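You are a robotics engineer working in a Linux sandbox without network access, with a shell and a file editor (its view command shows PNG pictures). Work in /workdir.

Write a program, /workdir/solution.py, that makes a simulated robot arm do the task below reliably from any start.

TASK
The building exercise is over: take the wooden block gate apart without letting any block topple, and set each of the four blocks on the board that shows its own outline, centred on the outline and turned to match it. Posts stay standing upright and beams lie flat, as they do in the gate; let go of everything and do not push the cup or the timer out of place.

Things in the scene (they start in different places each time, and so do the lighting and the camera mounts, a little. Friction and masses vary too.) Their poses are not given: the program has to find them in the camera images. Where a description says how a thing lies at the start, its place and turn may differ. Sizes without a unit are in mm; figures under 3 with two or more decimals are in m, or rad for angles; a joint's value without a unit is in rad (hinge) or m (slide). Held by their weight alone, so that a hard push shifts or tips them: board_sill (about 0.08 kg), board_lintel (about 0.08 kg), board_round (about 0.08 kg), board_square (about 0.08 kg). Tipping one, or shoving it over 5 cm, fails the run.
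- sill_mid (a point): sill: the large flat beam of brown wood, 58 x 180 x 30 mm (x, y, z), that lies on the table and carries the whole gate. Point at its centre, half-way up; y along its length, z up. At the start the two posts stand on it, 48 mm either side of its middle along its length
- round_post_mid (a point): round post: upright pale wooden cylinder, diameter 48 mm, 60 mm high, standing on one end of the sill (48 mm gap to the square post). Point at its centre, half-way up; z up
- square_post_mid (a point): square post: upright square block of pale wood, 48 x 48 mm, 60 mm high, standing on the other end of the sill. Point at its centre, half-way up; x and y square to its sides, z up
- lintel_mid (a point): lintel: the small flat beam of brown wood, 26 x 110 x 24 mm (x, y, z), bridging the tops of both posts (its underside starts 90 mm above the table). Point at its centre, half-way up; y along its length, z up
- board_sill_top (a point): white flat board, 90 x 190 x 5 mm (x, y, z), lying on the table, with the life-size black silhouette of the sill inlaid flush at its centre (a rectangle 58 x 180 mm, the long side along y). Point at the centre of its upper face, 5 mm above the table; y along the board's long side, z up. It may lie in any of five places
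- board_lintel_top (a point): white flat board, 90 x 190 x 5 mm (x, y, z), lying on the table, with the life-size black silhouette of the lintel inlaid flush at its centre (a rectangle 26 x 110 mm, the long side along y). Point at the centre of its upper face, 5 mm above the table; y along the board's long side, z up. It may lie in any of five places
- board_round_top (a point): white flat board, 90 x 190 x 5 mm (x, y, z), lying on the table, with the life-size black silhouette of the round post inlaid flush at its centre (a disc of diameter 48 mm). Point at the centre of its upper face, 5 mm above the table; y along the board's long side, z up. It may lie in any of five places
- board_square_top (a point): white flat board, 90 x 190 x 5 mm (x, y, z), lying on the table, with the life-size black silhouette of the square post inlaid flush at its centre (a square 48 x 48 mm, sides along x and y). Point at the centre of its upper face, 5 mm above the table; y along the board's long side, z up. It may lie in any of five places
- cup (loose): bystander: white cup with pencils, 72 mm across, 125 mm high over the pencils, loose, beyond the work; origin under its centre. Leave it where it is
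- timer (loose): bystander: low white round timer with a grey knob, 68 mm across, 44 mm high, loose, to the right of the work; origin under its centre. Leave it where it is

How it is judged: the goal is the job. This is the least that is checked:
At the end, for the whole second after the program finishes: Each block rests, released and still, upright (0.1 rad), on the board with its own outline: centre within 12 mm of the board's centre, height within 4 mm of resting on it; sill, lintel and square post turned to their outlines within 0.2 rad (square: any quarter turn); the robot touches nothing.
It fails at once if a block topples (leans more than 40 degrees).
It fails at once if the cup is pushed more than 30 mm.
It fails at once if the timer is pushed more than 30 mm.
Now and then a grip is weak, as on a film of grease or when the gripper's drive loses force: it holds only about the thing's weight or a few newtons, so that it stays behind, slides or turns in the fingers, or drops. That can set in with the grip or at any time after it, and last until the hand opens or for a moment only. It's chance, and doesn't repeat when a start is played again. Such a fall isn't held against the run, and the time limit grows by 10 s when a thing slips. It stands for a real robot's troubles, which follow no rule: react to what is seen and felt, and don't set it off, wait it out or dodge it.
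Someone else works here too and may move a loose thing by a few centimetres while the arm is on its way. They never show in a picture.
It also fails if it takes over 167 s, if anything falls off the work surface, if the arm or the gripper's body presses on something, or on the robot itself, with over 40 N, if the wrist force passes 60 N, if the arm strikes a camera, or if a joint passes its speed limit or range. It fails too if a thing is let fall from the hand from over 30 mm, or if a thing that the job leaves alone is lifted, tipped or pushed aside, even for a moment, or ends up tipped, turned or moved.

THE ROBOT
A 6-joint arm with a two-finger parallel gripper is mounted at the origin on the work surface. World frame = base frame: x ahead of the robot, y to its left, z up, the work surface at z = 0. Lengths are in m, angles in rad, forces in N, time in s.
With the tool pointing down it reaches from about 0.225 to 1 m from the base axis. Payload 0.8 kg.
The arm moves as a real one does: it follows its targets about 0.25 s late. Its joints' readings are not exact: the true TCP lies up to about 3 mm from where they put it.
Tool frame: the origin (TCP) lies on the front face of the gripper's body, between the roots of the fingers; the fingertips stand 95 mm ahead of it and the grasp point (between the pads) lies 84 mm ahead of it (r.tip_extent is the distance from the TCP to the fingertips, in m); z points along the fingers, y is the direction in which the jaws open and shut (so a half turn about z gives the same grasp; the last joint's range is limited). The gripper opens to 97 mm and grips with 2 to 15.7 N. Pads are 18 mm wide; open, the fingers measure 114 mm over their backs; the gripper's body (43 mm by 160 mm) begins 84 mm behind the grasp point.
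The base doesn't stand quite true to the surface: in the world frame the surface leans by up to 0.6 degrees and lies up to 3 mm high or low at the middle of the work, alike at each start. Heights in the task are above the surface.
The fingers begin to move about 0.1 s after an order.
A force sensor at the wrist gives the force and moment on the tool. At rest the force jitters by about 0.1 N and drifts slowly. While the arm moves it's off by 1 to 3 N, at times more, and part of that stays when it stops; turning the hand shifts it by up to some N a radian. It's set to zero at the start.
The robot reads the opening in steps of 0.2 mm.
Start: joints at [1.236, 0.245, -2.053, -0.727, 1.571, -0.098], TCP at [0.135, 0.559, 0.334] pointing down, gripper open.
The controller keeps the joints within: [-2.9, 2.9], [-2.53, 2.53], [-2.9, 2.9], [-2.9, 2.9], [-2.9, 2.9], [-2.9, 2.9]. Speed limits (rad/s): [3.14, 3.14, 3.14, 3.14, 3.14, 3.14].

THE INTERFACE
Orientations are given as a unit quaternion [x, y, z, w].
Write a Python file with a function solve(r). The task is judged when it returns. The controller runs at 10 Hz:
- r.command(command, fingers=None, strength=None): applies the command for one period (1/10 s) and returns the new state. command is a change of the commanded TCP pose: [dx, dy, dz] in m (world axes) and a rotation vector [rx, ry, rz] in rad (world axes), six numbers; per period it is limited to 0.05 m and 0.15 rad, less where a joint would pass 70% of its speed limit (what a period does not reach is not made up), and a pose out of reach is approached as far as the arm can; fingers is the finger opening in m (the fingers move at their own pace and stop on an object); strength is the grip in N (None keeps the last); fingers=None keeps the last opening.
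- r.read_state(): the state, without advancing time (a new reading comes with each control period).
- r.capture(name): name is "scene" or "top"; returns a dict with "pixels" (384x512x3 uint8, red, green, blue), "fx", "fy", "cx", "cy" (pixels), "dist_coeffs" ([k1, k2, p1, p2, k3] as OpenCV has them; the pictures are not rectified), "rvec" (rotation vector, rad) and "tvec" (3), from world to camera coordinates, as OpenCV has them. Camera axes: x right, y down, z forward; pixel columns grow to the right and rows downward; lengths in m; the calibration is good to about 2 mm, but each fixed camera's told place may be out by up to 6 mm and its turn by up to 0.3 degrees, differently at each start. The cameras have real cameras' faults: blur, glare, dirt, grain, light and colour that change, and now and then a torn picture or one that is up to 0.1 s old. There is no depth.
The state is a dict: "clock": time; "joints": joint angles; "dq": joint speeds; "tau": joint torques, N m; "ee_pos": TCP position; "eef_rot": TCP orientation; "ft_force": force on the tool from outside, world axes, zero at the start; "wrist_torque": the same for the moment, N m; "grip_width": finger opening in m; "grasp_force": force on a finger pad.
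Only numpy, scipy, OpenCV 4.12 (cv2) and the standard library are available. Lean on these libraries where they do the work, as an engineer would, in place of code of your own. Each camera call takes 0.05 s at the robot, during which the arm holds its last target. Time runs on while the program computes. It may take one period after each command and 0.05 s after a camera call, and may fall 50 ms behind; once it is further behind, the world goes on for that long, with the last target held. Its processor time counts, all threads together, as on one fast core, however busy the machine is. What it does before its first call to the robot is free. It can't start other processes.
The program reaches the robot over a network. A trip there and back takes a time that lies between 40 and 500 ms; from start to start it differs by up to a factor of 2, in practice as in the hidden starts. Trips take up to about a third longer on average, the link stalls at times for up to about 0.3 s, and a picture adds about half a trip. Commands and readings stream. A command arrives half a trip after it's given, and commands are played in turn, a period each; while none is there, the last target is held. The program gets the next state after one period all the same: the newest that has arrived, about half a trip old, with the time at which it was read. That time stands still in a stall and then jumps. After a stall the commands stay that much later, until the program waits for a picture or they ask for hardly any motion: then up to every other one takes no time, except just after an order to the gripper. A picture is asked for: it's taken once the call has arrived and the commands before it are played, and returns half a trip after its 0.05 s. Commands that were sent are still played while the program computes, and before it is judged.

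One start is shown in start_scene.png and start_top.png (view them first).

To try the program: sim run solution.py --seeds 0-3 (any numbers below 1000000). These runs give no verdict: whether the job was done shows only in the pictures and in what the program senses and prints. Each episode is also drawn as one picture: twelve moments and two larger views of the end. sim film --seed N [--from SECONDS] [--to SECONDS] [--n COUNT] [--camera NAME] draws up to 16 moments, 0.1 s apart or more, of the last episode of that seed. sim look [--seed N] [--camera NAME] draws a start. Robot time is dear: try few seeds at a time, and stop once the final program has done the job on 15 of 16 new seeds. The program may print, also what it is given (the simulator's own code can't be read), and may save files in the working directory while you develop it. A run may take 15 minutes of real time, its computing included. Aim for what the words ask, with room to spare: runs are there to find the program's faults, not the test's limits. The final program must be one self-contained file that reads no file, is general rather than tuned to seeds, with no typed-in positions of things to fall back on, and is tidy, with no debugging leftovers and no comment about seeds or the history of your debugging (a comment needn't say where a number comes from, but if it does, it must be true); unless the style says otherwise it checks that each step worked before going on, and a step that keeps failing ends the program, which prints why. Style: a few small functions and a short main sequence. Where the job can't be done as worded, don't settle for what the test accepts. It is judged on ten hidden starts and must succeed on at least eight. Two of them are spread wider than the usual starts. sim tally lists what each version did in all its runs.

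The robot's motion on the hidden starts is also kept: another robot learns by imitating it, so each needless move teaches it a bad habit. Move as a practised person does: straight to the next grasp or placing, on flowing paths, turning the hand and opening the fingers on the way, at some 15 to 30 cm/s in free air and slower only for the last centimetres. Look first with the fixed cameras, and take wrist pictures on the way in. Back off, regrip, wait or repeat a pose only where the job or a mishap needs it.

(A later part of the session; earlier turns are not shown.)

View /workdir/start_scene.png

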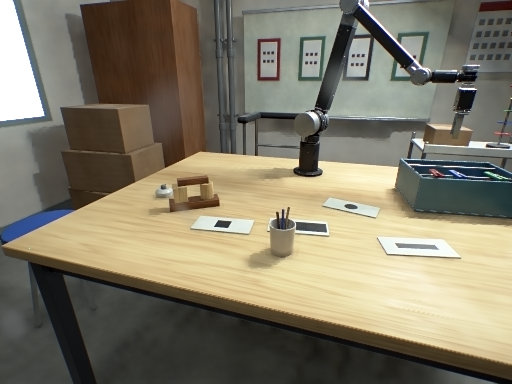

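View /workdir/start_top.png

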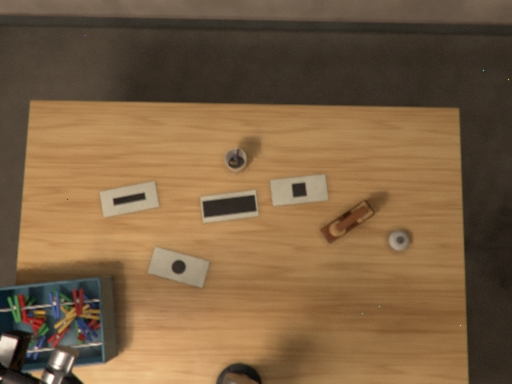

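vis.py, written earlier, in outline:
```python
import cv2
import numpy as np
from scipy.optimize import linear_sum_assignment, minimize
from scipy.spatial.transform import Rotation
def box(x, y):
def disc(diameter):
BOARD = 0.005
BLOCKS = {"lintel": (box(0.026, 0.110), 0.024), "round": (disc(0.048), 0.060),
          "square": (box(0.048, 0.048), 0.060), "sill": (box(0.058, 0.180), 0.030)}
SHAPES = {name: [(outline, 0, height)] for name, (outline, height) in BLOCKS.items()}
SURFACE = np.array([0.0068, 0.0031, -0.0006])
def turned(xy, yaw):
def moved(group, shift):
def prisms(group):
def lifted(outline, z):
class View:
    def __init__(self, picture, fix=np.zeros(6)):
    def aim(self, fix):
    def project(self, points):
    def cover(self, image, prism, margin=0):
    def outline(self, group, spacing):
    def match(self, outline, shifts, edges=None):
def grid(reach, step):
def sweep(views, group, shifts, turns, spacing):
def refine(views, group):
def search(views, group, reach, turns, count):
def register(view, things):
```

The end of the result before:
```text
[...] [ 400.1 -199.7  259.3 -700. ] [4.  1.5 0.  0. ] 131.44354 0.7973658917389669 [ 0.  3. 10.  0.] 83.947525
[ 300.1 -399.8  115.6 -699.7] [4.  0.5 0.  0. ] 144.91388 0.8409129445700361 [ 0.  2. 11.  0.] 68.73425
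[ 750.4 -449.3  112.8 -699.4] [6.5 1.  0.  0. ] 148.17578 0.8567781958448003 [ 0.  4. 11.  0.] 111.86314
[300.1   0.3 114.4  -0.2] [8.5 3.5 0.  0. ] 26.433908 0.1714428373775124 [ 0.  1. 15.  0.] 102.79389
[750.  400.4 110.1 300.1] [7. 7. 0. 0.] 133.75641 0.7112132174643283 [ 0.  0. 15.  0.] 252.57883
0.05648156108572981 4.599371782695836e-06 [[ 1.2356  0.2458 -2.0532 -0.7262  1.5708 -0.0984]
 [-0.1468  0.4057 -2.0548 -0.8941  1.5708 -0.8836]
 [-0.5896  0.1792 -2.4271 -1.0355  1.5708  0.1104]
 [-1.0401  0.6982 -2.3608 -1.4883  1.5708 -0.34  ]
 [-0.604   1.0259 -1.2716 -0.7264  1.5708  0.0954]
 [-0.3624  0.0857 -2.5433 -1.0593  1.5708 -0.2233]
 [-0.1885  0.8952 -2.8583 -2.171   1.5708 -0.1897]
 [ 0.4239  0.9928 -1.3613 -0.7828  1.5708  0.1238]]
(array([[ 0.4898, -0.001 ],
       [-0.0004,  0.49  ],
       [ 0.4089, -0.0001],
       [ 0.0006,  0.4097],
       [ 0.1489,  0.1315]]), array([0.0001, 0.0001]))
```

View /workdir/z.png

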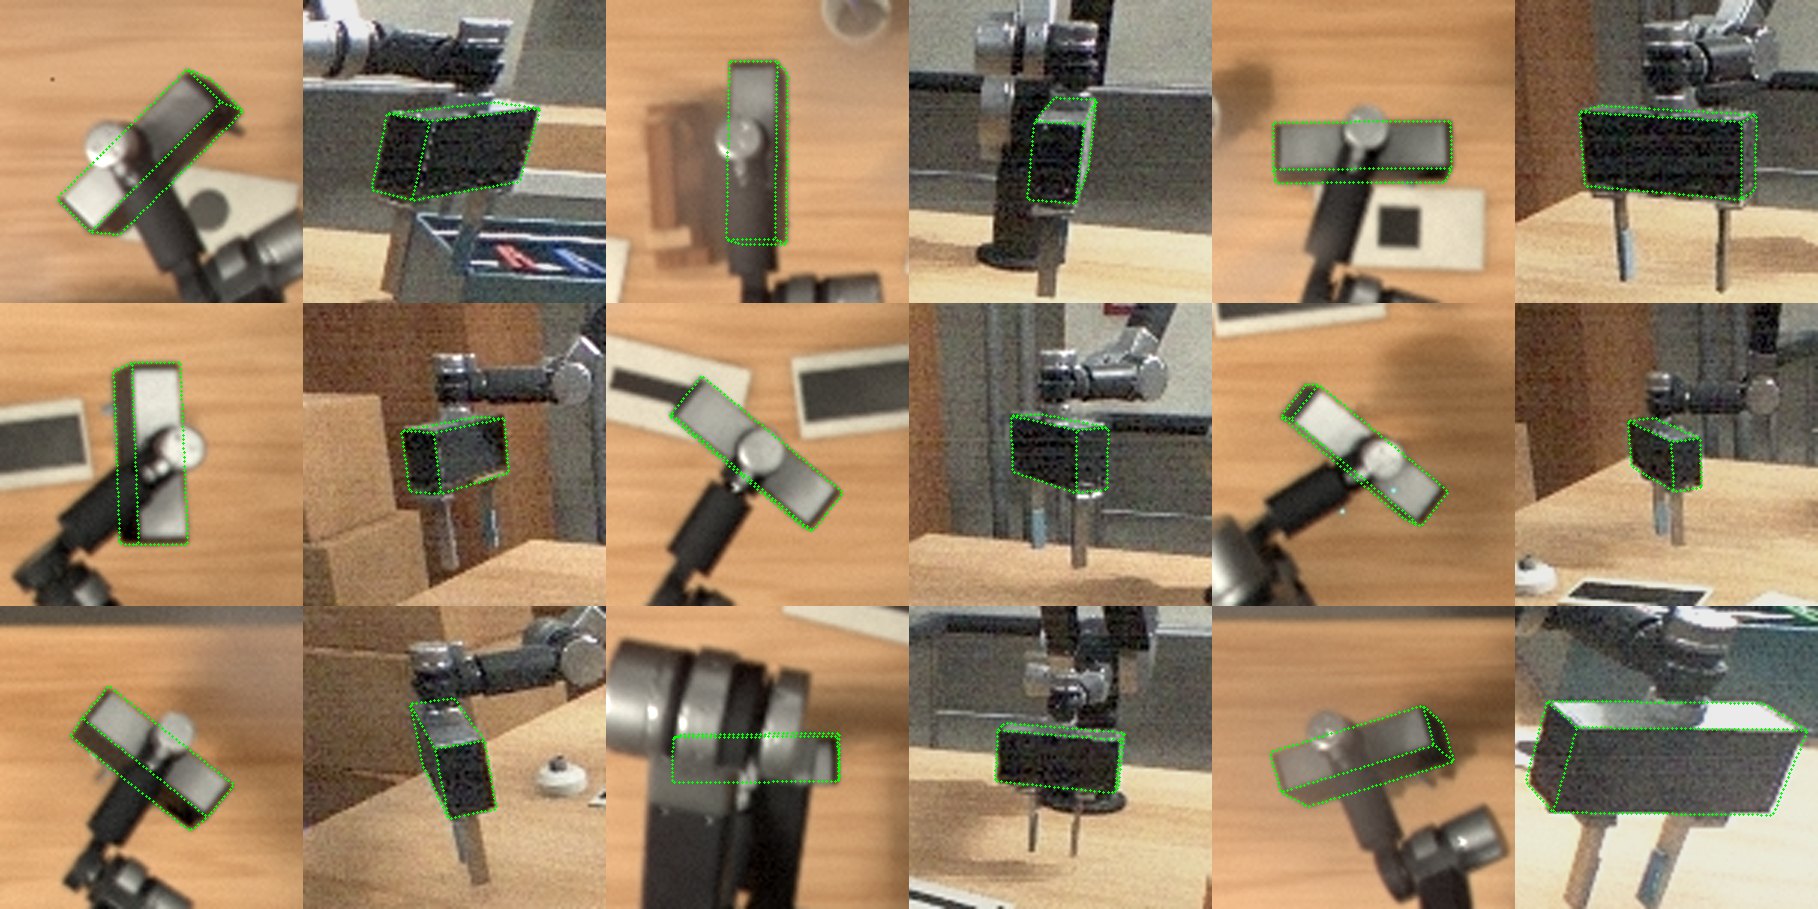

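```bash
cd /workdir; cat > t3.py <<'E'
import pickle
from vis import *
for s in range(16):
    d=pickle.load(open(f'data/s{s}.pkl','rb'))
    for n in('top','scene'):
        g=[cv2.GaussianBlur(p['pixels'].astype(np.float32).mean(2),(0,0),1) for p in d[n]]
        for a,b in zip(g,g[1:]):
            sh=np.array([cv2.phaseCorrelate(a[y:y+48].copy(),b[y:y+48].copy(),cv2.createHanningWindow((512,48),cv2.CV_32F))[0] for y in range(48,384,48)])
            e=np.abs(a/a.mean()-b/b.mean())
            if np.abs(sh).max()>.8 or (e>.25).sum()>20: print(s,n,np.round(sh[:,0],1),(e>.25).sum())
d=pickle.load(open('data/s4.pkl','rb'));t,s=View(d['top'][0]),View(d['scene'][0])
for a,b in (((103,277),(417,166)),((103,357),(386,154))):
    X=cv2.triangulatePoints(t.P,s.P,np.array(a,float),np.array(b,float)).ravel();print(X[:3]/X[3])
E
python3 t3.py
```

```text
0 scene [-0.   0.   0.  -0.  -0.  -0.   0.1] 82
4 top [-1.1  0.1 -0.  -0.   0.  -0.1  0. ] 0
9 top [ 1.  0.  0. -0. -0. -0. -0.] 0
11 top [-0.1  0.  -0.   0.1 -0.   0.   0. ] 106
[0.3462489  0.42627981 0.15066941]
[0.1057538  0.39865016 0.14127321]
```

```bash
cd /workdir; cat > solution.py <<'E'
"""Take the block gate apart and set each block on the board that shows its outline.

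Things are found by fitting their known edges to both cameras' pictures. The hand is found in the
same way, which cancels the error of the cameras' mounts. A pose is [x, y, z, yaw], z being the
height of a thing's underside (or of the TCP) above the table; a group maps names to poses.
"""
import cv2
import numpy as np
from scipy.optimize import linear_sum_assignment, minimize
from scipy.spatial import ConvexHull
from scipy.spatial.transform import Rotation

cv2.setNumThreads(1)


def box(x, y):
    return np.array([[1, -1], [1, 1], [-1, 1], [-1, -1]]) * [x / 2, y / 2]


def disc(diameter):
    angles = np.linspace(0, 2 * np.pi, 20, endpoint=False)
    return np.c_[np.cos(angles), np.sin(angles)] * diameter / 2


# A shape is a list of upright prisms: (outline, bottom, top).
BOARD = 0.005
BLOCKS = ("lintel", "round", "square", "sill")
SHAPES = {
    "lintel": [(box(0.026, 0.110), 0, 0.024)],
    "round": [(disc(0.048), 0, 0.060)],
    "square": [(box(0.048, 0.048), 0, 0.060)],
    "sill": [(box(0.058, 0.180), 0, 0.030)],
    "board": [(box(0.090, 0.190), BOARD, BOARD)],
    "cup": [(disc(0.072), 0, 0.082)],
    "pencils": [(disc(0.056), 0.082, 0.125)],
    "timer": [(disc(0.068), 0, 0.020), (disc(0.022), 0.030, 0.044)],
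    "hand": [(box(0.042, 0.158), 0.006, 0.076)],
    "wrist": [(box(0.200, 0.050) - [0.075, 0], 0.095, 0.160)],
}
SHAPES.update({"board_" + name: SHAPES["board"] + [(SHAPES[name][0][0], BOARD, BOARD)] for name in BLOCKS})
GATE = {"sill": [0, 0, 0, 0], "round": [0, 0.048, 0.03, 0], "square": [0, -0.048, 0.03, 0], "lintel": [0, 0, 0.09, 0]}
WIDTH = {name: np.ptp(SHAPES[name][0][0][:, 0]) for name in BLOCKS}
SYMMETRY = {"lintel": np.pi, "round": np.pi / 12, "square": np.pi / 2, "sill": np.pi}
TIP_GAP = {"lintel": 0.006, "round": 0.020, "square": 0.020, "sill": 0.007}  # fingertips above a block's underside

SURFACE = np.array([0.0068, 0.0031, -0.0006])  # the table's z = a x + b y + c, measured by touch
WORK_CENTRE, WORK_REACH = np.array([0.56, -0.06, 0, 0]), (0.33, 0.60)  # the part of the table that is searched
UP, TURN = np.eye(4)[2:]
PERIOD = 0.1
FAST, SLOW, SPIN = 0.28, 0.11, 1.1  # m/s in free air, m/s near things, rad/s
CLEARANCE, HOVER = 0.035, 0.018  # height over things on the way, and for the last look
GRIP, SPARE = 12, 0.030  # grip force; opening beyond a block's width
ATTEMPTS = 4


class Mishap(Exception):
    """A step did not work."""


# ---------------------------------------------------------------- geometry

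def turned(xy, yaw):
    c, s = np.cos(yaw), np.sin(yaw)
    return xy @ np.array([[c, s], [-s, c]])


def wrapped(angle, period):
    return (angle + period / 2) % period - period / 2


def lifted(outline, z):
    return np.column_stack([outline, np.full(len(outline), z)])


def grid(reach, step):
    x, y = np.meshgrid(*[np.arange(-round(r / step), round(r / step) + 1) * step for r in np.broadcast_to(reach, 2)])
    return lifted(np.c_[x.ravel(), y.ravel()], 0)


def moved(group, change):
    """The group turned about its first member, and shifted."""
    centre = next(iter(group.values()))[:2]
    return {name: np.append(centre + turned(p[:2] - centre, change[3]), p[2:]) + change for name, p in group.items()}


def prisms(group):
    return [(turned(outline, p[3]) + p[:2], p[2] + low, p[2] + high)
            for name, p in group.items() for outline, low, high in SHAPES[name]]


def without(things, *names):
    return {name: pose for name, pose in things.items() if name not in names}


def height_under(things, pose, size):
    """The top of the highest thing under a rectangle."""
    footprint = np.float32(1000 * (turned(box(*size), pose[3]) + pose[:2]))
    return max([high for outline, _, high in prisms(things)
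                if cv2.intersectConvexConvex(footprint, np.float32(1000 * outline))[0] > 0], default=0)


# ---------------------------------------------------------------- seeing

class View:
    """A picture as a map of edges. Directions are doubled angles, so either side may be the darker."""

    def __init__(self, picture, correction=np.zeros(6)):
        self.picture = picture
        self.lens = np.array([[picture["fx"], 0, picture["cx"]], [0, picture["fy"], picture["cy"]], [0, 0, 1]])
        self.aim(correction)
        image = cv2.undistort(picture["pixels"], self.lens, np.asarray(picture["dist_coeffs"]))
        image = cv2.log(cv2.GaussianBlur(np.float32(image), (0, 0), 0.7) + 20)
        # Colour counts for more than brightness, which shadows change.
        image = cv2.transform(image, np.array([[0.33, 0.33, 0.33], [2.5, -2.5, 0], [0.6, 0.6, -1.2]]))
        gx, gy = cv2.Sobel(image, -1, 1, 0), cv2.Sobel(image, -1, 0, 1)
        xx, xy, yy = (cv2.transform(g, np.ones((1, 3))) for g in (gx * gx, gx * gy, gy * gy))
        contrast = np.sqrt(xx + yy) + 1e-6
        scale = contrast * (cv2.GaussianBlur(contrast, (0, 0), 2.5) + 1.5 * np.median(contrast[::4, ::4]))
        self.edges = cv2.merge([(yy - xx) / scale, -2 * xy / scale])

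    def aim(self, correction):
        """Correct the camera's told place and turn."""
        told = Rotation.from_rotvec(self.picture["rvec"])
        turn = (Rotation.from_rotvec(correction[3:]) * told).as_matrix()
        self.eye = correction[:3] - told.inv().apply(self.picture["tvec"])
        lean = np.eye(4)
        lean[2, [0, 1, 3]] = SURFACE
        self.matrix = self.lens @ np.c_[turn, -turn @ self.eye] @ lean

    def project(self, points):
        rays = points @ self.matrix[:, :3].T + self.matrix[:, 3]
        return rays[:, :2] / rays[:, 2:]

    def blank(self, solids, image=None, margin=2):
        """Clear the prisms' silhouettes in an image, by default the map of edges."""
        image = self.edges if image is None else image
        for outline, low, high in solids:
            corners = self.project(np.vstack([lifted(outline, low), lifted(outline, high)]))
            hull = cv2.convexHull(np.int32(np.round(corners)))
            cv2.fillConvexPoly(image, hull, 0)
            cv2.polylines(image, [hull], True, 0, max(2 * margin - 1, 1))

    def sketch(self, group, spacing=2):
        """Points along the group's visible edges, each with the direction and length that it stands for."""
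        free = np.ones(self.edges.shape[:2], np.uint8)
        points, strokes = [], []
        for a, low, high in sorted(prisms(group), key=lambda p: (-p[1], np.linalg.norm(p[0].mean(0) - self.eye[:2]))):
            n, b = len(a), np.roll(a, -1, 0)
            facing = ((b - a) * (self.eye[:2] - a)[:, ::-1]) @ [-1, 1] > 0
            beside = np.roll(facing, 1)
            start = np.vstack([lifted(a, high), lifted(a, low), lifted(a, low)])  # top, bottom, upright edges
            end = np.vstack([lifted(b, high), lifted(b, low), lifted(a, high)])
            run = (self.project(end) - self.project(start)) @ [1, 1j] + 1e-9
            side = np.abs((run[2 * n:] * run[:n].conj()).imag / np.abs(run[:n]))
            weight = np.concatenate([np.where(facing, np.minimum(side / 6, 0.5), 1), facing,
                                     (facing ^ beside) + (facing & beside) * (n == 4) / 2])  # inner edges are faint
            count = np.ceil(np.abs(run) / spacing).astype(int) * (weight > 0)
            i = np.repeat(np.arange(3 * n), count)
            along = (np.cumsum(count)[i] - np.arange(len(i)) - 0.5) / count[i]
            samples = start[i] + along[:, None] * (end - start)[i]
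            column, row = np.clip(np.int32(np.round(self.project(samples))), 0, np.flip(free.shape) - 1).T
            seen = free[row, column] > 0
            points.append(samples[seen])
            strokes.append((run[i] ** 2 / np.abs(run[i]) * weight[i] / count[i])[seen])
            if high > low:
                self.blank([(a, low, high)], free, 0)
        return np.vstack(points), np.complex64(np.concatenate(strokes))

    def match(self, sketch, shifts=np.zeros((1, 3))):
        """For each shift of a sketch, about how many pixels of its edges show in the picture."""
        points, strokes = sketch
        rays = np.float32(self.matrix[:, :3] @ points.T + self.matrix[:, 3:])
        u, v, w = rays[:, None, :] + np.float32(self.matrix[:, :3] @ shifts.T)[:, :, None]
        found = cv2.remap(self.edges, u / w, v / w, cv2.INTER_LINEAR)
        return found.reshape(len(shifts), -1) @ strokes.view(np.float32)


def score(views, group):
    return sum(view.match(view.sketch(group))[0] for view in views)


def sweep(views, group, shifts, turns, spacing=2):
    """For each shift, the score of the best turn and that change of pose."""
    scores = np.array([sum(view.match(view.sketch(moved(group, turn * TURN), spacing), shifts) for view in views)
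                       for turn in turns])
    return scores.max(0), np.c_[shifts, np.take(turns, scores.argmax(0))]


def refine(views, group):
    for step in (0.003, 0.0012, 0.0005):
        scores, changes = sweep(views, group, grid(3 * step, step), [0, -20 * step, 20 * step])
        group = moved(group, changes[scores.argmax()])
    return group


def search(views, group, reach, turns=(0,), count=1, step=0.007):
    """The best separate fits of a group within reach of its pose, best first."""
    scores, changes = sweep(views, group, grid(reach, step), turns, spacing=6)
    fits = []
    for _ in range(count):
        change = changes[scores.argmax()]
        fits.append(refine(views, moved(group, change)))
        scores[np.linalg.norm(changes[:, :2] - change[:2], axis=1) < 0.05] = -np.inf
    return sorted(fits, key=lambda fit: -score(views, fit))


def register(view, things):
    """Aim a view so that it agrees with known things; returns the correction."""
    sketch, spread = view.sketch(things), np.repeat([0.006, 0.005], 3)

    def misfit(x):
        view.aim(x * spread)
        return x @ x - view.match(sketch)[0]

    start = min((np.r_[0, 0, 0, turn] for turn in grid(5, 0.5)), key=misfit)
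    correction = spread * minimize(misfit, start, method="BFGS", options={"eps": 0.02, "maxiter": 25}).x
    view.aim(correction)
    return correction


def find_boards(top):
    places = [fit["board"] for fit in search([top], {"board": WORK_CENTRE}, WORK_REACH, np.arange(0, np.pi, 0.14), 6)[:4]]
    names = ["board_" + name for name in BLOCKS]
    _, order = linear_sum_assignment([[-score([top], {name: place}) for place in places] for name in names])
    return {name: refine([top], {name: places[i]})[name] for name, i in zip(names, order)}


def find_gate(views):
    sills = search(views, {"sill": WORK_CENTRE}, WORK_REACH, np.arange(0, np.pi, 0.14), 3)
    gates = [moved({name: np.array(pose) for name, pose in GATE.items()}, fit["sill"]) for fit in sills]
    gate = max(gates, key=lambda group: score(views, group))
    ways = [search(views, moved(gate, turn * TURN), 0.035)[0] for turn in (0, np.pi)]
    return max(ways, key=lambda group: score(views, group))


def survey(r):
    """Find everything on the table; returns the things and the scene camera's correction."""
    for _ in range(ATTEMPTS):
        views = top, scene = View(r.capture("top")), View(r.capture("scene"))
        things = find_boards(top)
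        correction = register(scene, things)
        weakest = min(score(views, {name: pose}) for name, pose in things.items())
        top.blank(prisms(things))
        for name in ("cup", "timer"):
            things.update(search(views, {name: WORK_CENTRE}, WORK_REACH, count=3)[0])
        things["pencils"] = things["cup"]
        gate = find_gate(views)
        print("DBG survey", weakest, score(views, gate), score(views, moved(gate, np.pi * TURN)))
        if min(weakest, score(views, gate)) > 200:
            return {**things, **gate}, correction
    raise Mishap("the gate and the four boards cannot be made out")


def track(views, things, names):
    """Update things that move as one, if the pictures speak clearly for another pose nearby."""
    group = {name: things[name] for name in names}

    def merit(fit):
        change = (fit[names[0]] - group[names[0]]) * [1000, 1000, 0, 40]
        return score(views, fit) - 5 * np.sqrt(np.linalg.norm(change))

    fits = [group, refine(views, group)] + search(views, group, 0.07, np.arange(-3, 4) * 0.14, step=0.005)
    print("DBG track", names, [(round(score(views, f)), np.round((f[names[0]] - group[names[0]]) * 1000).tolist()) for f in fits], np.argmax([merit(f) for f in fits]))
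    things.update(max(fits, key=merit))


# ---------------------------------------------------------------- moving

class Arm:
    """The robot, with its poses in the frame in which the top camera sees things."""

    def __init__(self, r, scene_correction):
        self.r, self.scene_correction = r, scene_correction
        self.bias = np.zeros(4)  # where the hand is seen, less where the joints put it
        self.target = self.pose()
        self.held, self.hold = None, None  # the block in the hand, and its pose less the hand's

    def read(self, key):
        return self.r.read_state()[key]

    def pose(self):
        (x, y, z), joints = self.read("ee_pos"), self.read("joints")
        return np.array([x, y, z - SURFACE @ [x, y, 1], joints[0] - joints[5]]) + self.bias

    def step(self, target, fingers=None):
        dx, dy, dz, turn = target - self.target
        self.r.command([dx, dy, dz + SURFACE @ [dx, dy, 0], 0, 0, turn], fingers, GRIP)
        self.target = target
        if self.held and self.read("grip_width") < WIDTH[self.held] - 0.006:
            raise Mishap("it slipped out of the fingers")

    def wait(self, done, fingers=None):
        for _ in range(25):
            if done():
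                return True
            self.step(self.target, fingers)
        return False

    def follow(self, points, speeds, fingers=None):
        """Move through the points without stopping, rounding the corners."""
        points = np.vstack([self.target, *points])
        legs = np.diff(points, axis=0)
        durations = np.maximum(np.linalg.norm(legs[:, :3], axis=1) / speeds, np.abs(legs[:, 3]) / SPIN)
        times = np.r_[0, np.cumsum(durations + 1e-6)]
        ticks = np.arange(-3, times[-1] / PERIOD + 5) * PERIOD
        path = [np.convolve(np.interp(ticks, times, axis), np.hanning(7)[1:-1] / 3, "valid") for axis in points.T]
        for tick, target in zip(ticks, np.transpose(path)):
            self.step(target, fingers if tick >= times[1] else None)

    def travel(self, things, goal, fingers=None):
        """Rise, cross in a low arc over whatever is in the way, and hover over the goal."""
        obstacles = without(things, self.held)
        size = np.array([0.018, max(self.read("grip_width"), fingers or 0) + 0.017])
        hang = self.r.tip_extent
        if self.held:
            size[0], hang = np.ptp(SHAPES[self.held][0][0][:, 1]), -self.hold[2]
        path, share = np.linspace(self.target, goal, 25), np.linspace(0, 1, 25)
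        floor = CLEARANCE + np.array([max(height_under(obstacles, pose, size + 0.05) + hang,
                                          height_under(obstacles, pose, (0.09, 0.21))) for pose in path])
        floor = np.maximum(floor, self.target[2] + (floor[-1] - self.target[2]) * share ** 4)
        arc = np.sort(ConvexHull(np.vstack([np.c_[share, floor], [[0, 0], [1, 0]]])).vertices)[:-2]
        path[:, 2] = floor
        hover = np.r_[goal[:2], height_under(obstacles, goal, size + 0.01) + hang + HOVER, goal[3]]
        self.follow([*path[arc], hover], [SLOW, *[FAST] * (len(arc) - 1), SLOW], fingers)

    def look(self, things):
        """Take both pictures and find the hand; returns the views with the hand and the cup blanked."""
        scene = self.r.capture("scene")
        self.wait(lambda: np.linalg.norm((self.pose() - self.target)[:2]) < 0.003)
        views = [View(self.r.capture("top")), View(scene, self.scene_correction)]
        scores, changes = sweep(views[:1], {"hand": self.pose() - self.bias}, grid(0.02, 0.0007), [0])
        print("DBG look", round(self.read("clock"), 1), np.round(self.target, 3), np.round((self.pose() - self.target) * 1000, 1), round(scores.max()), np.round(changes[scores.argmax(), :2] * 1000, 1))
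        if scores.max() > 75:
            self.target = self.target - self.bias + changes[scores.argmax()]
            self.bias = changes[scores.argmax()]
        pose = self.pose()
        solids = prisms({"hand": pose, "wrist": np.r_[pose[:3], self.read("joints")[0]], "cup": things["cup"]})
        for side in np.array([-0.5, 0.5]) * (self.read("grip_width") + 0.009):
            solids.append((turned(box(0.018, 0.009) + [0, side], pose[3]) + pose[:2], pose[2] - self.r.tip_extent, pose[2]))
        if self.held:
            solids += prisms({self.held: pose + self.hold})
        for view in views:
            view.blank(solids)
        return views


# ---------------------------------------------------------------- the job

def hand_pose(arm, things, name, pose):
    """Of the hand's poses that are alike for this block, the one with room and the least turn."""
    others, period = without(things, name), SYMMETRY[name]
    turns = wrapped(pose[3] - arm.target[3], period) + np.arange(-np.pi, np.pi + 0.01, period)

    def cost(option):
        cramped = sum(int(height_under(others, option, (0.043 + room, 0.160 + room)) > option[2] - 0.01)
                      + int(height_under(others, option, (0.018 + room, WIDTH[name] + SPARE + 0.017 + room))
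                            > option[2] - arm.r.tip_extent) for room in (0.01, 0.06))
        last_joint = np.arctan2(option[1], option[0]) - option[3]
        return abs(option[3] - arm.target[3]) + 4 * cramped + 100 * (abs(last_joint) > 2.6)

    return min((np.r_[pose[:3], arm.target[3] + turn] for turn in turns), key=cost)


def approach(arm, things, name, watched, hand_offset, fingers=None):
    """Hover over a thing, following it if it has been moved; returns the hand's goal and the last views."""
    for _ in range(ATTEMPTS):
        goal = hand_pose(arm, things, name, things[watched] + hand_offset)
        arm.travel(things, goal, fingers)
        views, before = arm.look(things), things[watched]
        if len(stack := stack_of(things, watched)) > 1:
            track(views, things, stack)
        track(views, things, [watched])
        change = things[watched] - before
        if np.linalg.norm(change[:2]) < 0.012 and abs(change[3]) < 0.2:
            return goal + change, views
    raise Mishap(f"{watched} does not stay in one place")


def stack_of(things, name):
    """The sill and what stands on it, if the named thing is one of them."""
    stack = ["sill"] + [block for block in BLOCKS[:3] if things[block][2] > 0.02]
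    return stack if name in stack else [name]


def descend(arm, goal):
    arm.follow([np.r_[goal[:2], arm.target[2] - HOVER / 2, goal[3]], goal], SLOW)


def pick(arm, things, name):
    offset = np.array([0, 0, TIP_GAP[name] + arm.r.tip_extent, np.pi / 2])
    goal, _ = approach(arm, things, name, name, offset, WIDTH[name] + SPARE)
    descend(arm, goal)
    arm.wait(lambda: arm.read("grasp_force") > GRIP / 2 and arm.read("grip_width") < WIDTH[name] + 0.003
             or arm.read("grip_width") < WIDTH[name] - 0.006, fingers=0)
    print("DBG grip", round(arm.read("clock"), 1), arm.read("grip_width"), arm.read("grasp_force"), np.round(arm.read("ft_force"), 1))
    if abs(arm.read("grip_width") - WIDTH[name]) > 0.004:
        raise Mishap("the fingers did not close on it")
    arm.held, arm.hold = name, things[name] - goal


def place(arm, things, name):
    goal, views = approach(arm, things, name, "board_" + name, BOARD * UP - arm.hold)
    carrying = arm.read("ft_force")[2]
    descend(arm, goal)
    for _ in range(40):
        if arm.read("ft_force")[2] - carrying > 2 and arm.pose()[2] < goal[2] + 0.005:
            break
        arm.step(np.r_[goal[:2], min(arm.target[2], arm.pose()[2] - 0.002), goal[3]])
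    else:
        raise Mishap("it did not come to rest on the board")
    print("DBG touch", round(arm.read("clock"), 1), np.round((arm.pose() - goal) * 1000, 1), arm.read("ft_force")[2], carrying)
    release(arm, things, name)
    if name != "sill":
        track(views, things, stack_of(things, "sill"))


def release(arm, things, name):
    if arm.held:
        things[name] = arm.pose() + arm.hold
        things[name][2], arm.held = BOARD, None
    if not arm.wait(lambda: arm.read("grip_width") > WIDTH[name] + 0.004, WIDTH[name] + SPARE):
        raise Mishap("the fingers do not open")


def rise(arm, things):
    over = height_under(things, arm.target, (0.1, 0.15)) + arm.r.tip_extent + 2 * CLEARANCE
    arm.follow([arm.target + max(over - arm.target[2], 0) * UP], FAST / 2)


def recover(arm, things, name):
    """Open the hand and find the block again: left where it was, or fallen near the hand."""
    origin, others = things[name], without(things, name)
    release(arm, things, name)
    rise(arm, things)
    views = arm.look(things)
    turns = np.arange(0, SYMMETRY[name], 0.14)
    fits = search(views, {name: origin}, 0.04, turns) + search(views, {name: things[name] * [1, 1, 0, 1]}, 0.2, turns, 4)
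    print("DBG recover", [(round(score(views, f)), np.round(f[name], 3).tolist()) for f in fits])
    pose = max(fits, key=lambda fit: score(views, fit))[name]
    pose[2] = pose[2] or min(height_under(others, pose, (0.02, 0.02)), BOARD)
    things[name] = pose


def misplaced(things):
    errors = {name: things[name] - things["board_" + name] for name in BLOCKS}
    return [name for name, error in errors.items()
            if np.linalg.norm(error[:2]) > 0.007 or abs(wrapped(error[3], SYMMETRY[name])) > 0.135]


def inspect(arm, things):
    rise(arm, things)
    views = arm.look(things)
    for name in BLOCKS:
        track(views, things, ["board_" + name])
        track(views, things, [name])


def solve(r):
    try:
        things, scene_correction = survey(r)
        arm, tries = Arm(r, scene_correction), dict.fromkeys(BLOCKS, 0)
        while todo := misplaced(things):
            name = todo[0]
            tries[name] += 1
            if tries[name] > ATTEMPTS:
                raise Mishap(f"{name} is not on its outline after {ATTEMPTS} tries")
            try:
                pick(arm, things, name)
                place(arm, things, name)
            except Mishap as mishap:
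                print(f"{name}: {mishap}")
                recover(arm, things, name)
            if not misplaced(things):
                inspect(arm, things)
        print("All four blocks are on their outlines.")
    except Mishap as mishap:
        print(f"Stopped: {mishap}.")
E
cat > rec.txt <<'E'


_solve = solve
def solve(r):
    import pickle, copy
    class Rec:
        tip_extent = r.tip_extent
        log = []; looks = []; pics = []
        def read_state(s): return r.read_state()
        def command(s, c, fingers=None, strength=None):
            st = r.command(c, fingers=fingers, strength=strength); s.log.append((c, fingers, st)); return st
        def capture(s, n):
            p = r.capture(n); s.pics.append((n, p, r.read_state())); return p
    R = Rec(); R.log = []; R.looks = []; R.pics = []
    old = Arm.look
    def look(self, things, *a, **k):
        v = old(self, things, *a, **k)
        R.looks.append(dict(things=copy.deepcopy(things), pose=self.pose(), held=self.held, hold=self.hold, corr=self.scene_correction, pics=[x.picture for x in v], state=r.read_state(), bias=self.bias))
        R.things = things
        return v
    Arm.look = look
    try: _solve(R)
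    finally:
        Arm.look = old
        pickle.dump(dict(log=R.log, looks=R.looks, pics=R.pics, things=getattr(R, 'things', None)), open('/workdir/data/run_SEED.pkl', 'wb'))
E
cat > dev.sh <<'E'
#!/bin/bash
for s in "$@"; do (cat solution.py ${EXTRA:-/dev/null}; sed "s/SEED/$s/" rec.txt) > dev.py; sim run dev.py --seeds $s | tee data/out_$s.txt; done
E
chmod +x dev.sh; time ./dev.sh 0
```

```text
seed 0: ran (43.78 s, 1.12 s of it while the program computed)
  peaks (forces smoothed over 0.04 s; joint_speed as a share of its limit): {'wrist_N': 6.89, 'joint_speed': 0.47}
  printed:
    DBG survey 500.17285 405.9701 357.10526
    DBG look 4.6 [0.557 0.235 0.227 0.073] [-0.   0.4  1.   0.3] 134 [4.9 4.9]
    DBG track ['sill', 'lintel', 'round', 'square'] [(240, [0.0, 0.0, 0.0, 0.0]), (243, [0.0, 1.0, 0.0, -10.0]), (243, [0.0, 1.0, 0.0, -10.0])] 0
    DBG track ['lintel'] [(61, [0.0, 0.0, 0.0, 0.0]), (62, [3.0, 0.0, 0.0, 0.0]), (62, [3.0, 0.0, 0.0, 0.0])] 0
    DBG grip 6.0 0.025830000000000002 11.993414461612701 [ 0.5 -0.8  0.5]
    DBG look 9.1 [ 0.478 -0.114  0.124  1.319] [0.3 0.4 1.2 0.3] 108 [6.3 4.9]
    DBG track ['board_lintel'] [(260, [0.0, 0.0, 0.0, 0.0]), (260, [0.0, 0.0, 0.0, 0.0]), (260, [0.0, 0.0, 0.0, 0.0])] 0
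    DBG touch 10.2 [ 0.2  0.3  1.3 -0.1] 1.9750959990355859 -0.6036019418976203
    DBG track ['sill', 'round', 'square'] [(335, [0.0, 0.0, 0.0, 0.0]), (341, [-1.0, 1.0, 0.0, 0.0]), (341, [-1.0, 1.0, 0.0, 0.0])] 1
    DBG look 13.8 [0.604 0.239 0.203 0.597] [-0.1  0.1  0.9 -0.1] 150 [4.9 2.8]
    DBG track ['sill', 'round', 'square'] [(178, [0.0, 0.0, 0.0, 0.0]), (182, [3.0, 0.0, 0.0, -10.0]), (182, [2.0, 0.0, 0.0, -10.0])] 0
    DBG track ['round'] [(62, [0.0, 0.0, 0.0, 0.0]), (64, [0.0, 1.0, 0.0, 34.0]), (64, [0.0, 1.0, 0.0, -354.0])] 0
    DBG grip 15.5 0.047724 11.999671161174774 [ 0.4 -0.9  0.4]
    DBG look 18.1 [0.467 0.394 0.138 0.62 ] [ 0.5  0.2  1.6 -0.4] 140 [4.9 3.5]
    DBG track ['board_round'] [(209, [0.0, 0.0, 0.0, 0.0]), (222, [2.0, -1.0, 0.0, -10.0]), (222, [3.0, -1.0, 0.0, -10.0])] 1
    DBG touch 19.2 [-1.2  1.5  1.4  3. ] 2.4276883189555654 -0.686449557333607
    DBG track ['sill', 'square'] [(326, [0.0, 0.0, 0.0, 0.0]), (331, [1.0, -1.0, 0.0, 0.0]), (331, [1.0, -1.0, 0.0, 0.0])] 0
    DBG look 22.1 [0.508 0.232 0.203 0.073] [0.1 0.6 1.2 0.6] 123 [5.6 4.9]
    DBG track ['sill', 'square'] [(250, [0.0, 0.0, 0.0, 0.0]), (253, [1.0, -1.0, 0.0, 0.0]), (253, [1.0, -1.0, 0.0, 0.0])] 0
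    DBG track ['square'] [(73, [0.0, 0.0, 0.0, 0.0]), (75, [1.0, -1.0, 0.0, -46.0]), (75, [1.0, -1.0, 0.0, -46.0])] 0
    DBG grip 23.9 0.047970000000000006 11.959706246852875 [ 0.1 -1.2  1.4]
    DBG look 27.4 [ 0.629 -0.195  0.138 -0.048] [0.1 0.5 0.9 0.3] 140 [5.6 4.2]
    DBG track ['board_square'] [(217, [0.0, 0.0, 0.0, 0.0]), (217, [0.0, 0.0, 0.0, 0.0]), (217, [0.0, 0.0, 0.0, 0.0])] 0
    DBG touch 29.1 [ 0.4 -0.5  1.1 -0.8] 0.6518898070188991 -1.577456818278086
    DBG track ['sill'] [(264, [0.0, 0.0, 0.0, 0.0]), (266, [0.0, -1.0, 0.0, 0.0]), (266, [0.0, -1.0, 0.0, 0.0])] 0
    DBG look 33.3 [0.556 0.236 0.143 0.073] [ 0.1  0.   1.  -0.4] 126 [4.9 4.2]
    DBG track ['sill'] [(153, [0.0, 0.0, 0.0, 0.0]), (156, [1.0, -1.0, 0.0, 0.0]), (156, [1.0, -1.0, 0.0, 0.0])] 0
    DBG grip 34.7 0.058056 11.99253648519516 [-0.2 -0.7  1.6]
    DBG look 38.6 [ 0.477 -0.361  0.125 -1.455] [0.2 0.6 1.1 0.5] 117 [5.6 4.2]
    DBG track ['board_sill'] [(141, [0.0, 0.0, 0.0, 0.0]), (153, [0.0, 3.0, 0.0, 0.0]), (153, [0.0, 3.0, 0.0, 0.0])] 1
    DBG touch 39.9 [-0.2 -1.4  1.6 -2.5] -0.04150049558893057 -2.067044663058284
    DBG look 42.2 [ 0.477 -0.358  0.2   -1.455] [0.  0.6 0.1 0.3] 125 [5.6 4.2]
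    DBG track ['board_lintel'] [(480, [0.0, 0.0, 0.0, 0.0]), (480, [0.0, 0.0, 0.0, 0.0]), (480, [0.0, 0.0, 0.0, 0.0])] 0
    DBG track ['lintel'] [(202, [0.0, 0.0, 0.0, 0.0]), (205, [-1.0, 0.0, 0.0, 14.0]), (205, [-1.0, 0.0, 0.0, 14.0])] 0
    DBG track ['board_round'] [(388, [0.0, 0.0, 0.0, 0.0]), (402, [-1.0, 1.0, 0.0, 10.0]), (402, [-1.0, 1.0, 0.0, 10.0])] 1
    DBG track ['round'] [(156, [0.0, 0.0, 0.0, 0.0]), (158, [1.0, -1.0, 0.0, -94.0]), (159, [1.0, -1.0, 0.0, -140.0])] 0
    DBG track ['board_square'] [(388, [0.0, 0.0, 0.0, 0.0]), (389, [0.0, -1.0, 0.0, 0.0]), (389, [0.0, -1.0, 0.0, 0.0])] 0
    DBG track ['square'] [(144, [0.0, 0.0, 0.0, 0.0]), (145, [-0.0, -1.0, 0.0, 14.0]), (145, [-0.0, -1.0, 0.0, 14.0])] 0
    DBG track ['board_sill'] [(256, [0.0, 0.0, 0.0, 0.0]), (271, [0.0, -7.0, 0.0, 0.0]), (271, [0.0, -6.0, 0.0, 0.0])] 2
    DBG track ['sill'] [(230, [0.0, 0.0, 0.0, 0.0]), (236, [-1.0, -1.0, 0.0, 0.0]), (236, [-1.0, -1.0, 0.0, 0.0])] 0
    All four blocks are on their outlines.
seed 0 drawn, picture: /workdir/pics/film_18_0.png
1 run

real	0m18.187s
user	0m0.024s
sys	0m0.010s
```

View /workdir/pics/film_18_0.png

```bash
cd /workdir; ./dev.sh 1 2 3 4 | grep -v 'DBG track.*] 0$'
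```

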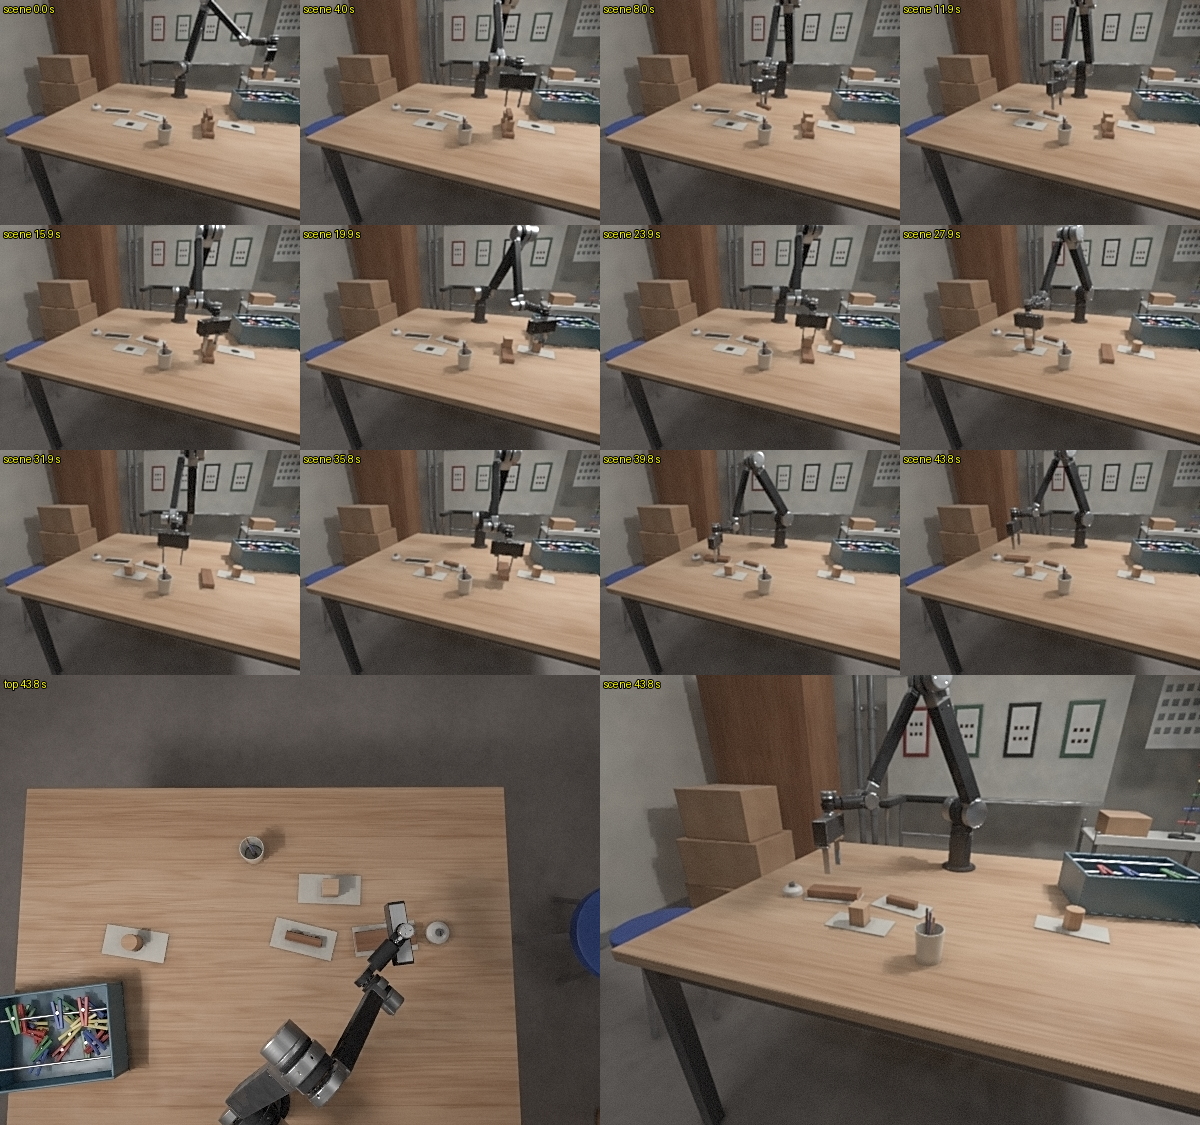

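```text
seed 1: ran (47.76 s, 1.17 s of it while the program computed)
  peaks (forces smoothed over 0.04 s; joint_speed as a share of its limit): {'wrist_N': 25.86, 'joint_speed': 0.47}
  printed:
    DBG survey 565.29675 415.19067 354.24792
    DBG look 5.4 [ 0.594 -0.046  0.227  0.439] [0.  0.5 1.  0.3] 132 [-4.9 12.6]
    DBG track ['sill', 'lintel', 'round', 'square'] [(270, [0.0, 0.0, 0.0, 0.0]), (276, [1.0, 1.0, 0.0, -10.0]), (276, [1.0, 1.0, 0.0, -10.0])] 1
    DBG grip 7.0 0.025830000000000002 11.99735552072525 [0.5 0.4 2.6]
    DBG look 9.8 [ 0.519 -0.281  0.124  1.595] [0.  0.5 0.9 0.2] 122 [-4.2 13.3]
    DBG touch 10.8 [ 0.6  0.   2.8 -0.1] 5.813904477779398 -0.07974065602792224
    DBG track ['sill', 'round', 'square'] [(417, [0.0, 0.0, 0.0, 0.0]), (445, [-0.0, 2.0, 0.0, -10.0]), (445, [-0.0, 2.0, 0.0, -10.0])] 1
    DBG look 14.3 [ 0.638 -0.024  0.203  0.943] [-0.   0.2  0.8 -0. ] 120 [-5.6 12.6]
    DBG grip 16.0 0.047724 11.99514627456665 [-1.3 -0.   1.1]
    DBG look 19.1 [0.494 0.36  0.138 1.023] [ 0.2 -0.   0.9 -0.4] 138 [-5.6 11.9]
    DBG touch 20.2 [ 0.3  0.4  1.6 -0. ] 1.0425868697139906 -1.0283846483012462
    DBG look 24.3 [ 0.551 -0.063  0.203  0.419] [0.  0.6 0.9 0.4] 144 [-4.2 13.3]
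    DBG grip 25.9 0.048954000000000004 11.703771144384518 [-0.8  0.9  1.3]
    DBG look 28.7 [ 0.687  0.175  0.138 -0.122] [ 0.   0.2  0.9 -0.1] 133 [-4.2 14. ]
    DBG track ['board_square'] [(302, [0.0, 0.0, 0.0, 0.0]), (310, [1.0, -1.0, 0.0, 10.0]), (310, [1.0, -1.0, 0.0, 10.0])] 1
    square: it did not come to rest on the board
    DBG look 35.8 [ 0.688  0.175  0.23  -0.112] [ 0.   0.2  0.3 -0.1] 153 [-4.9 13.3]
    DBG recover [(36, [0.534, -0.07, 0.03, 6.732]), (133, [0.688, 0.176, 0.0, 4.634]), (110, [0.489, 0.36, 0.0, 6.106]), (79, [0.506, 0.287, 0.0, 4.706]), (70, [0.602, 0.108, 0.0, 4.776])]
    DBG look 38.1 [ 0.595 -0.044  0.143  0.419] [0.4 0.5 1.4 0.3] 126 [-4.9 13.3]
    DBG grip 39.7 0.058056 11.992025971412659 [-0.7  0.5  0.9]
    DBG look 42.9 [ 0.299 -0.317  0.125  1.523] [0.3 0.3 1.  0.3] 109 [-2.1 12.6]
    DBG touch 43.9 [ 0.2  0.3  1.7 -0.1] -0.07077402021749674 -2.327362924500063
    DBG look 46.1 [ 0.299 -0.317  0.2    1.523] [-0.1  0.6  0.1  0.1] 126 [-2.8 11.9]
    DBG track ['square'] [(160, [0.0, 0.0, 0.0, 0.0]), (171, [3.0, -1.0, 0.0, 10.0]), (171, [3.0, -1.0, 0.0, 10.0])] 2
    DBG track ['board_sill'] [(261, [0.0, 0.0, 0.0, 0.0]), (271, [-2.0, -1.0, 0.0, -10.0]), (271, [-2.0, -1.0, 0.0, -10.0])] 1
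    DBG track ['sill'] [(218, [0.0, 0.0, 0.0, 0.0]), (230, [-3.0, 3.0, 0.0, -24.0]), (230, [-3.0, 3.0, 0.0, -24.0])] 1
    All four blocks are on their outlines.
seed 1 drawn, picture: /workdir/pics/film_19_1.png
1 run
seed 2: ran (49.28 s, 1.17 s of it while the program computed)
  peaks (forces smoothed over 0.04 s; joint_speed as a share of its limit): {'wrist_N': 7.18, 'joint_speed': 0.41}; upsets: ['board_sill was moved 19 mm at 7.0 s']
  printed:
    DBG survey 452.9944 498.4884 436.53436
    DBG look 4.2 [0.526 0.346 0.227 0.645] [-0.   0.4  1.1  0.4] 129 [7.  3.5]
    DBG grip 5.7 0.026076000000000002 12.166216224431992 [ 0.  -0.6  0.7]
    DBG look 9.5 [ 0.532 -0.232  0.124  1.393] [0.  0.7 1.2 0.3] 91 [8.4 2.8]
    DBG touch 11.3 [ 0.5  0.1  1.1 -0. ] 2.5675614175187205 -0.12283632954229229
    DBG look 15.8 [0.564 0.374 0.203 1.169] [ 0.  -0.   0.9 -0.3] 139 [8.4 3.5]
    DBG track ['sill', 'round', 'square'] [(305, [0.0, 0.0, 0.0, 0.0]), (333, [3.0, -2.0, 0.0, 26.0]), (333, [3.0, -2.0, 0.0, 26.0])] 1
    DBG grip 17.6 0.047724 11.992836892604828 [-0.1 -0.5  0.5]
    DBG look 21.7 [ 0.697 -0.196  0.138  1.107] [0.1 0.6 1.2 0.3] 117 [8.4 2.1]
    DBG touch 23.8 [0.8 0.  0.9 0. ] 1.4728407963483923 -0.7263129829732592
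    DBG track ['sill', 'square'] [(397, [0.0, 0.0, 0.0, 0.0]), (410, [-1.0, 2.0, 0.0, -26.0]), (410, [-1.0, 2.0, 0.0, -26.0])] 1
    DBG look 28.5 [0.489 0.317 0.203 0.645] [ 0.1  0.1  0.9 -0.3] 136 [6.3 4.2]
    DBG grip 30.2 0.048216 11.86647042632103 [-0.5 -0.5  1.2]
    DBG look 33.1 [0.447 0.018 0.138 1.415] [0.2 0.5 1.2 0.3] 103 [7.  3.5]
    DBG touch 34.2 [ 0.3 -0.3  1.3 -0.5] 1.6437425105064598 -0.6208956332639424
    DBG look 38.2 [0.528 0.345 0.143 0.645] [ 0.1  0.2  0.8 -0.1] 124 [7.  2.8]
    DBG grip 39.7 0.058056 11.97362557053566 [-0.8 -0.7  1.2]
    DBG look 42.3 [0.639 0.157 0.125 1.345] [-0.   0.4  1.   0.1] 102 [7.7 4.9]
    DBG track ['board_sill'] [(177, [0.0, 0.0, 0.0, 0.0]), (204, [-1.0, -8.0, 0.0, 26.0]), (267, [16.0, -12.0, 0.0, 0.0])] 2
    DBG look 43.8 [0.654 0.145 0.125 1.345] [0.1 0.4 1.2 0.1] 108 [7.  4.2]
    DBG touch 45.3 [ 0.6 -0.3  1.4  0. ] 0.9134097938545381 -2.029307752154287
    DBG look 47.7 [0.654 0.145 0.2   1.345] [-0.1  0.5  0.2  0. ] 115 [7.7 4.2]
    DBG track ['lintel'] [(169, [0.0, 0.0, 0.0, 0.0]), (194, [-1.0, 4.0, 0.0, 24.0]), (194, [-1.0, 4.0, 0.0, 24.0])] 2
    DBG track ['round'] [(94, [0.0, 0.0, 0.0, 0.0]), (111, [0.0, 5.0, 0.0, 26.0]), (111, [0.0, 5.0, 0.0, -290.0])] 1
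    DBG track ['board_sill'] [(322, [0.0, 0.0, 0.0, 0.0]), (348, [-0.0, -10.0, 0.0, 10.0]), (345, [2.0, 1.0, 0.0, 0.0])] 2
    All four blocks are on their outlines.
seed 2 drawn, picture: /workdir/pics/film_20_2.png
1 run
seed 3: ran (57.95 s, 1.18 s of it while the program computed)
  peaks (forces smoothed over 0.04 s; joint_speed as a share of its limit): {'wrist_N': 23.83, 'joint_speed': 0.32}; upsets: ['board_sill was moved 25 mm at 3.3 s']
  printed:
    DBG survey 481.101 532.61487 493.12512
    DBG look 5.6 [ 0.518 -0.331  0.227  1.977] [-0.1  0.8  1.4  0.2] 128 [ 2.1 -2.1]
    DBG grip 7.1 0.026076000000000002 11.940435916185379 [-0.7 -0.2  0.4]
    DBG look 9.3 [ 0.628 -0.16   0.124  1.585] [-0.3 -0.3  2.  -0.2] 106 [ 2.1 -2.8]
    DBG touch 10.6 [0.4 0.2 1.2 0. ] 1.2606459605954334 -1.0607058213789031
    DBG track ['sill', 'round', 'square'] [(378, [0.0, 0.0, 0.0, 0.0]), (391, [1.0, -1.0, 0.0, 46.0]), (391, [1.0, -1.0, 0.0, 46.0])] 1
    DBG look 13.4 [ 0.498 -0.288  0.203  1.499] [0.3 0.5 1.2 0.3] 140 [ 2.8 -2.8]
    DBG grip 15.2 0.047724 11.988058090209961 [-0.9  0.2  1.7]
    DBG look 18.7 [0.594 0.285 0.138 1.539] [-0.1 -0.3  1.  -0.5] 115 [-2.8 -2.1]
    DBG touch 19.9 [-0.   1.3  1.4  1.2] 0.6854619365557807 -1.4442299171397677
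    DBG track ['sill', 'square'] [(385, [0.0, 0.0, 0.0, 0.0]), (392, [0.0, 1.0, 0.0, -14.0]), (392, [0.0, 1.0, 0.0, -14.0])] 1
    DBG look 24.5 [ 0.54  -0.373  0.203  0.438] [0.2 0.8 1.  0.8] 137 [ 2.8 -4.2]
    DBG track ['sill', 'square'] [(269, [0.0, 0.0, 0.0, 0.0]), (277, [-2.0, -1.0, 0.0, -34.0]), (277, [-2.0, -1.0, 0.0, -34.0])] 1
    DBG grip 26.1 0.048216 11.941504329442978 [-0.1  0.9  0.7]
    DBG look 29.9 [ 0.434  0.279  0.138 -0.108] [-0.2 -0.4  1.1 -0.6] 106 [-0.7 -1.4]
    square: it did not come to rest on the board
    DBG look 36.6 [ 0.434  0.279  0.23  -0.108] [-0.4 -0.1 -0.5 -0.2] 119 [-0.7 -1.4]
    DBG recover [(37, [0.545, -0.381, 0.03, 0.488]), (96, [0.591, 0.286, 0.0, 1.376]), (70, [0.24, 0.472, 0.0, -0.14]), (59, [0.325, 0.192, 0.0, 0.48]), (59, [0.445, 0.207, 0.0, -0.118])]
    DBG look 38.4 [ 0.591  0.286  0.178 -0.195] [-0.2  0.4  1.6  1.4] 125 [ 2.1 -0.7]
    DBG grip 40.0 0.047724 11.97753444314003 [-1.  -2.1  1.4]
    DBG look 42.7 [ 0.434  0.279  0.138 -0.108] [ 0.5  0.3  1.5 -0.2] 116 [-0.7 -0.7]
    DBG track ['board_square'] [(238, [0.0, 0.0, 0.0, 0.0]), (247, [1.0, -1.0, 0.0, -10.0]), (247, [1.0, -1.0, 0.0, -10.0])] 1
    DBG touch 43.5 [-4.   1.5  4.9  6.4] 2.476669209826984 -0.8120942923201775
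    DBG track ['sill'] [(327, [0.0, 0.0, 0.0, 0.0]), (333, [1.0, 1.0, 0.0, 0.0]), (333, [1.0, 1.0, 0.0, 0.0])] 1
    DBG look 47.9 [ 0.519 -0.33   0.143 -1.167] [0.1 0.7 1.1 0.7] 122 [ 1.4 -2.1]
    DBG grip 49.3 0.058056 11.958623081445694 [-1.1 -0.4  1.2]
    DBG look 52.0 [ 0.457 -0.017  0.125 -1.736] [ 0.2 -0.1  1.2 -0.5] 115 [-4.9 -0.7]
    DBG track ['board_sill'] [(63, [0.0, 0.0, 0.0, 0.0]), (152, [-8.0, 14.0, 0.0, -94.0]), (229, [-13.0, 21.0, 0.0, -14.0])] 2
    DBG look 53.3 [ 0.444  0.004  0.125 -1.75 ] [ 0.2  0.1  1.4 -0. ] 93 [-4.9  0. ]
    DBG touch 54.3 [-0.4  1.   1.4 -0.1] 2.272084057880649 -2.7642655580718705
    DBG look 56.4 [ 0.444  0.004  0.2   -1.75 ] [-0.2  0.4 -0.1  0.4] 110 [-4.9 -0.7]
    DBG track ['lintel'] [(171, [0.0, 0.0, 0.0, 0.0]), (191, [-4.0, 1.0, 0.0, 0.0]), (191, [-4.0, 1.0, 0.0, 0.0])] 1
    DBG track ['square'] [(29, [0.0, 0.0, 0.0, 0.0]), (55, [7.0, -4.0, 0.0, -94.0]), (70, [15.0, -73.0, 0.0, 84.0])] 1
    DBG track ['board_sill'] [(319, [0.0, 0.0, 0.0, 0.0]), (333, [2.0, -1.0, 0.0, 14.0]), (333, [2.0, -1.0, 0.0, 14.0])] 1
    DBG track ['sill'] [(256, [0.0, 0.0, 0.0, 0.0]), (294, [2.0, -5.0, 0.0, 14.0]), (294, [2.0, -5.0, 0.0, 14.0])] 2
    All four blocks are on their outlines.
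seed 3 drawn, picture: /workdir/pics/film_21_3.png
1 run
seed 4: ran (44.85 s, 1.08 s of it while the program computed)
  peaks (forces smoothed over 0.04 s; joint_speed as a share of its limit): {'wrist_N': 6.64, 'joint_speed': 0.42}
  printed:
    DBG survey 415.5884 481.31824 413.01865
    DBG look 3.6 [0.431 0.332 0.227 0.073] [-0.   0.7  2.   1.1] 154 [-3.5  2.8]
    DBG grip 5.2 0.026076000000000002 11.895338594913483 [0.1 1.  0.7]
    DBG look 9.0 [ 0.399 -0.294  0.124  1.547] [0.  0.8 1.4 0.2] 94 [-2.1  2.8]
    DBG touch 10.4 [ 0.6 -0.2  1.1 -0. ] 3.0860697270307016 -0.6541527740950657
    DBG look 14.8 [0.478 0.336 0.203 0.597] [-0.1 -0.1  1.  -0.1] 141 [-4.2  0.7]
    DBG grip 16.5 0.047724 11.999802589416504 [-0.6  0.1  1.9]
    DBG look 19.3 [0.656 0.021 0.138 0.714] [-0.2  0.8  1.1  0.5] 100 [-5.6  1.4]
    DBG touch 20.6 [0.3 0.3 1.2 0. ] 1.3328769970795187 -0.7956479929161896
    DBG look 24.4 [0.383 0.329 0.203 0.073] [ 0.6  0.1  1.5 -0.4] 145 [-2.8  1.4]
    DBG track ['square'] [(80, [0.0, 0.0, 0.0, 0.0]), (89, [-2.0, 0.0, 0.0, -60.0]), (89, [-2.0, 0.0, 0.0, -66.0])] 1
    DBG grip 26.0 0.048216 11.86136081814766 [-0.2  0.8  2.1]
    DBG look 29.4 [ 0.531 -0.178  0.138  0.05 ] [-0.1  0.7  1.   0.4] 129 [-4.2  2.1]
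    DBG touch 31.4 [ 0.3  0.2 -0.5  0.4] 2.070622689341283 -1.124360058912283
    DBG track ['sill'] [(295, [0.0, 0.0, 0.0, 0.0]), (300, [0.0, 1.0, 0.0, -10.0]), (300, [0.0, 1.0, 0.0, -10.0])] 1
    DBG look 35.7 [0.431 0.333 0.143 0.063] [ 0.1 -0.1  1.1 -0.5] 144 [-2.8  1.4]
    DBG grip 37.0 0.058056 12.449252754449844 [0.5 0.4 0.7]
    DBG look 40.0 [0.597 0.267 0.125 1.405] [-0.2  0.3  1.  -0. ] 123 [-4.2  0.7]
    DBG touch 41.2 [ 0.6  0.2  1.7 -0. ] 0.5168384928310349 -2.0198703231530355
    DBG look 43.2 [0.597 0.267 0.2   1.405] [ 0.1  0.  -0.1 -0.1] 141 [-4.2  0.7]
    DBG track ['board_sill'] [(438, [0.0, 0.0, 0.0, 0.0]), (446, [1.0, 1.0, 0.0, 0.0]), (446, [1.0, 1.0, 0.0, 0.0])] 1
    DBG track ['sill'] [(316, [0.0, 0.0, 0.0, 0.0]), (334, [0.0, 3.0, 0.0, 0.0]), (334, [0.0, 3.0, 0.0, 0.0])] 1
    All four blocks are on their outlines.
seed 4 drawn, picture: /workdir/pics/film_22_4.png
1 run
```

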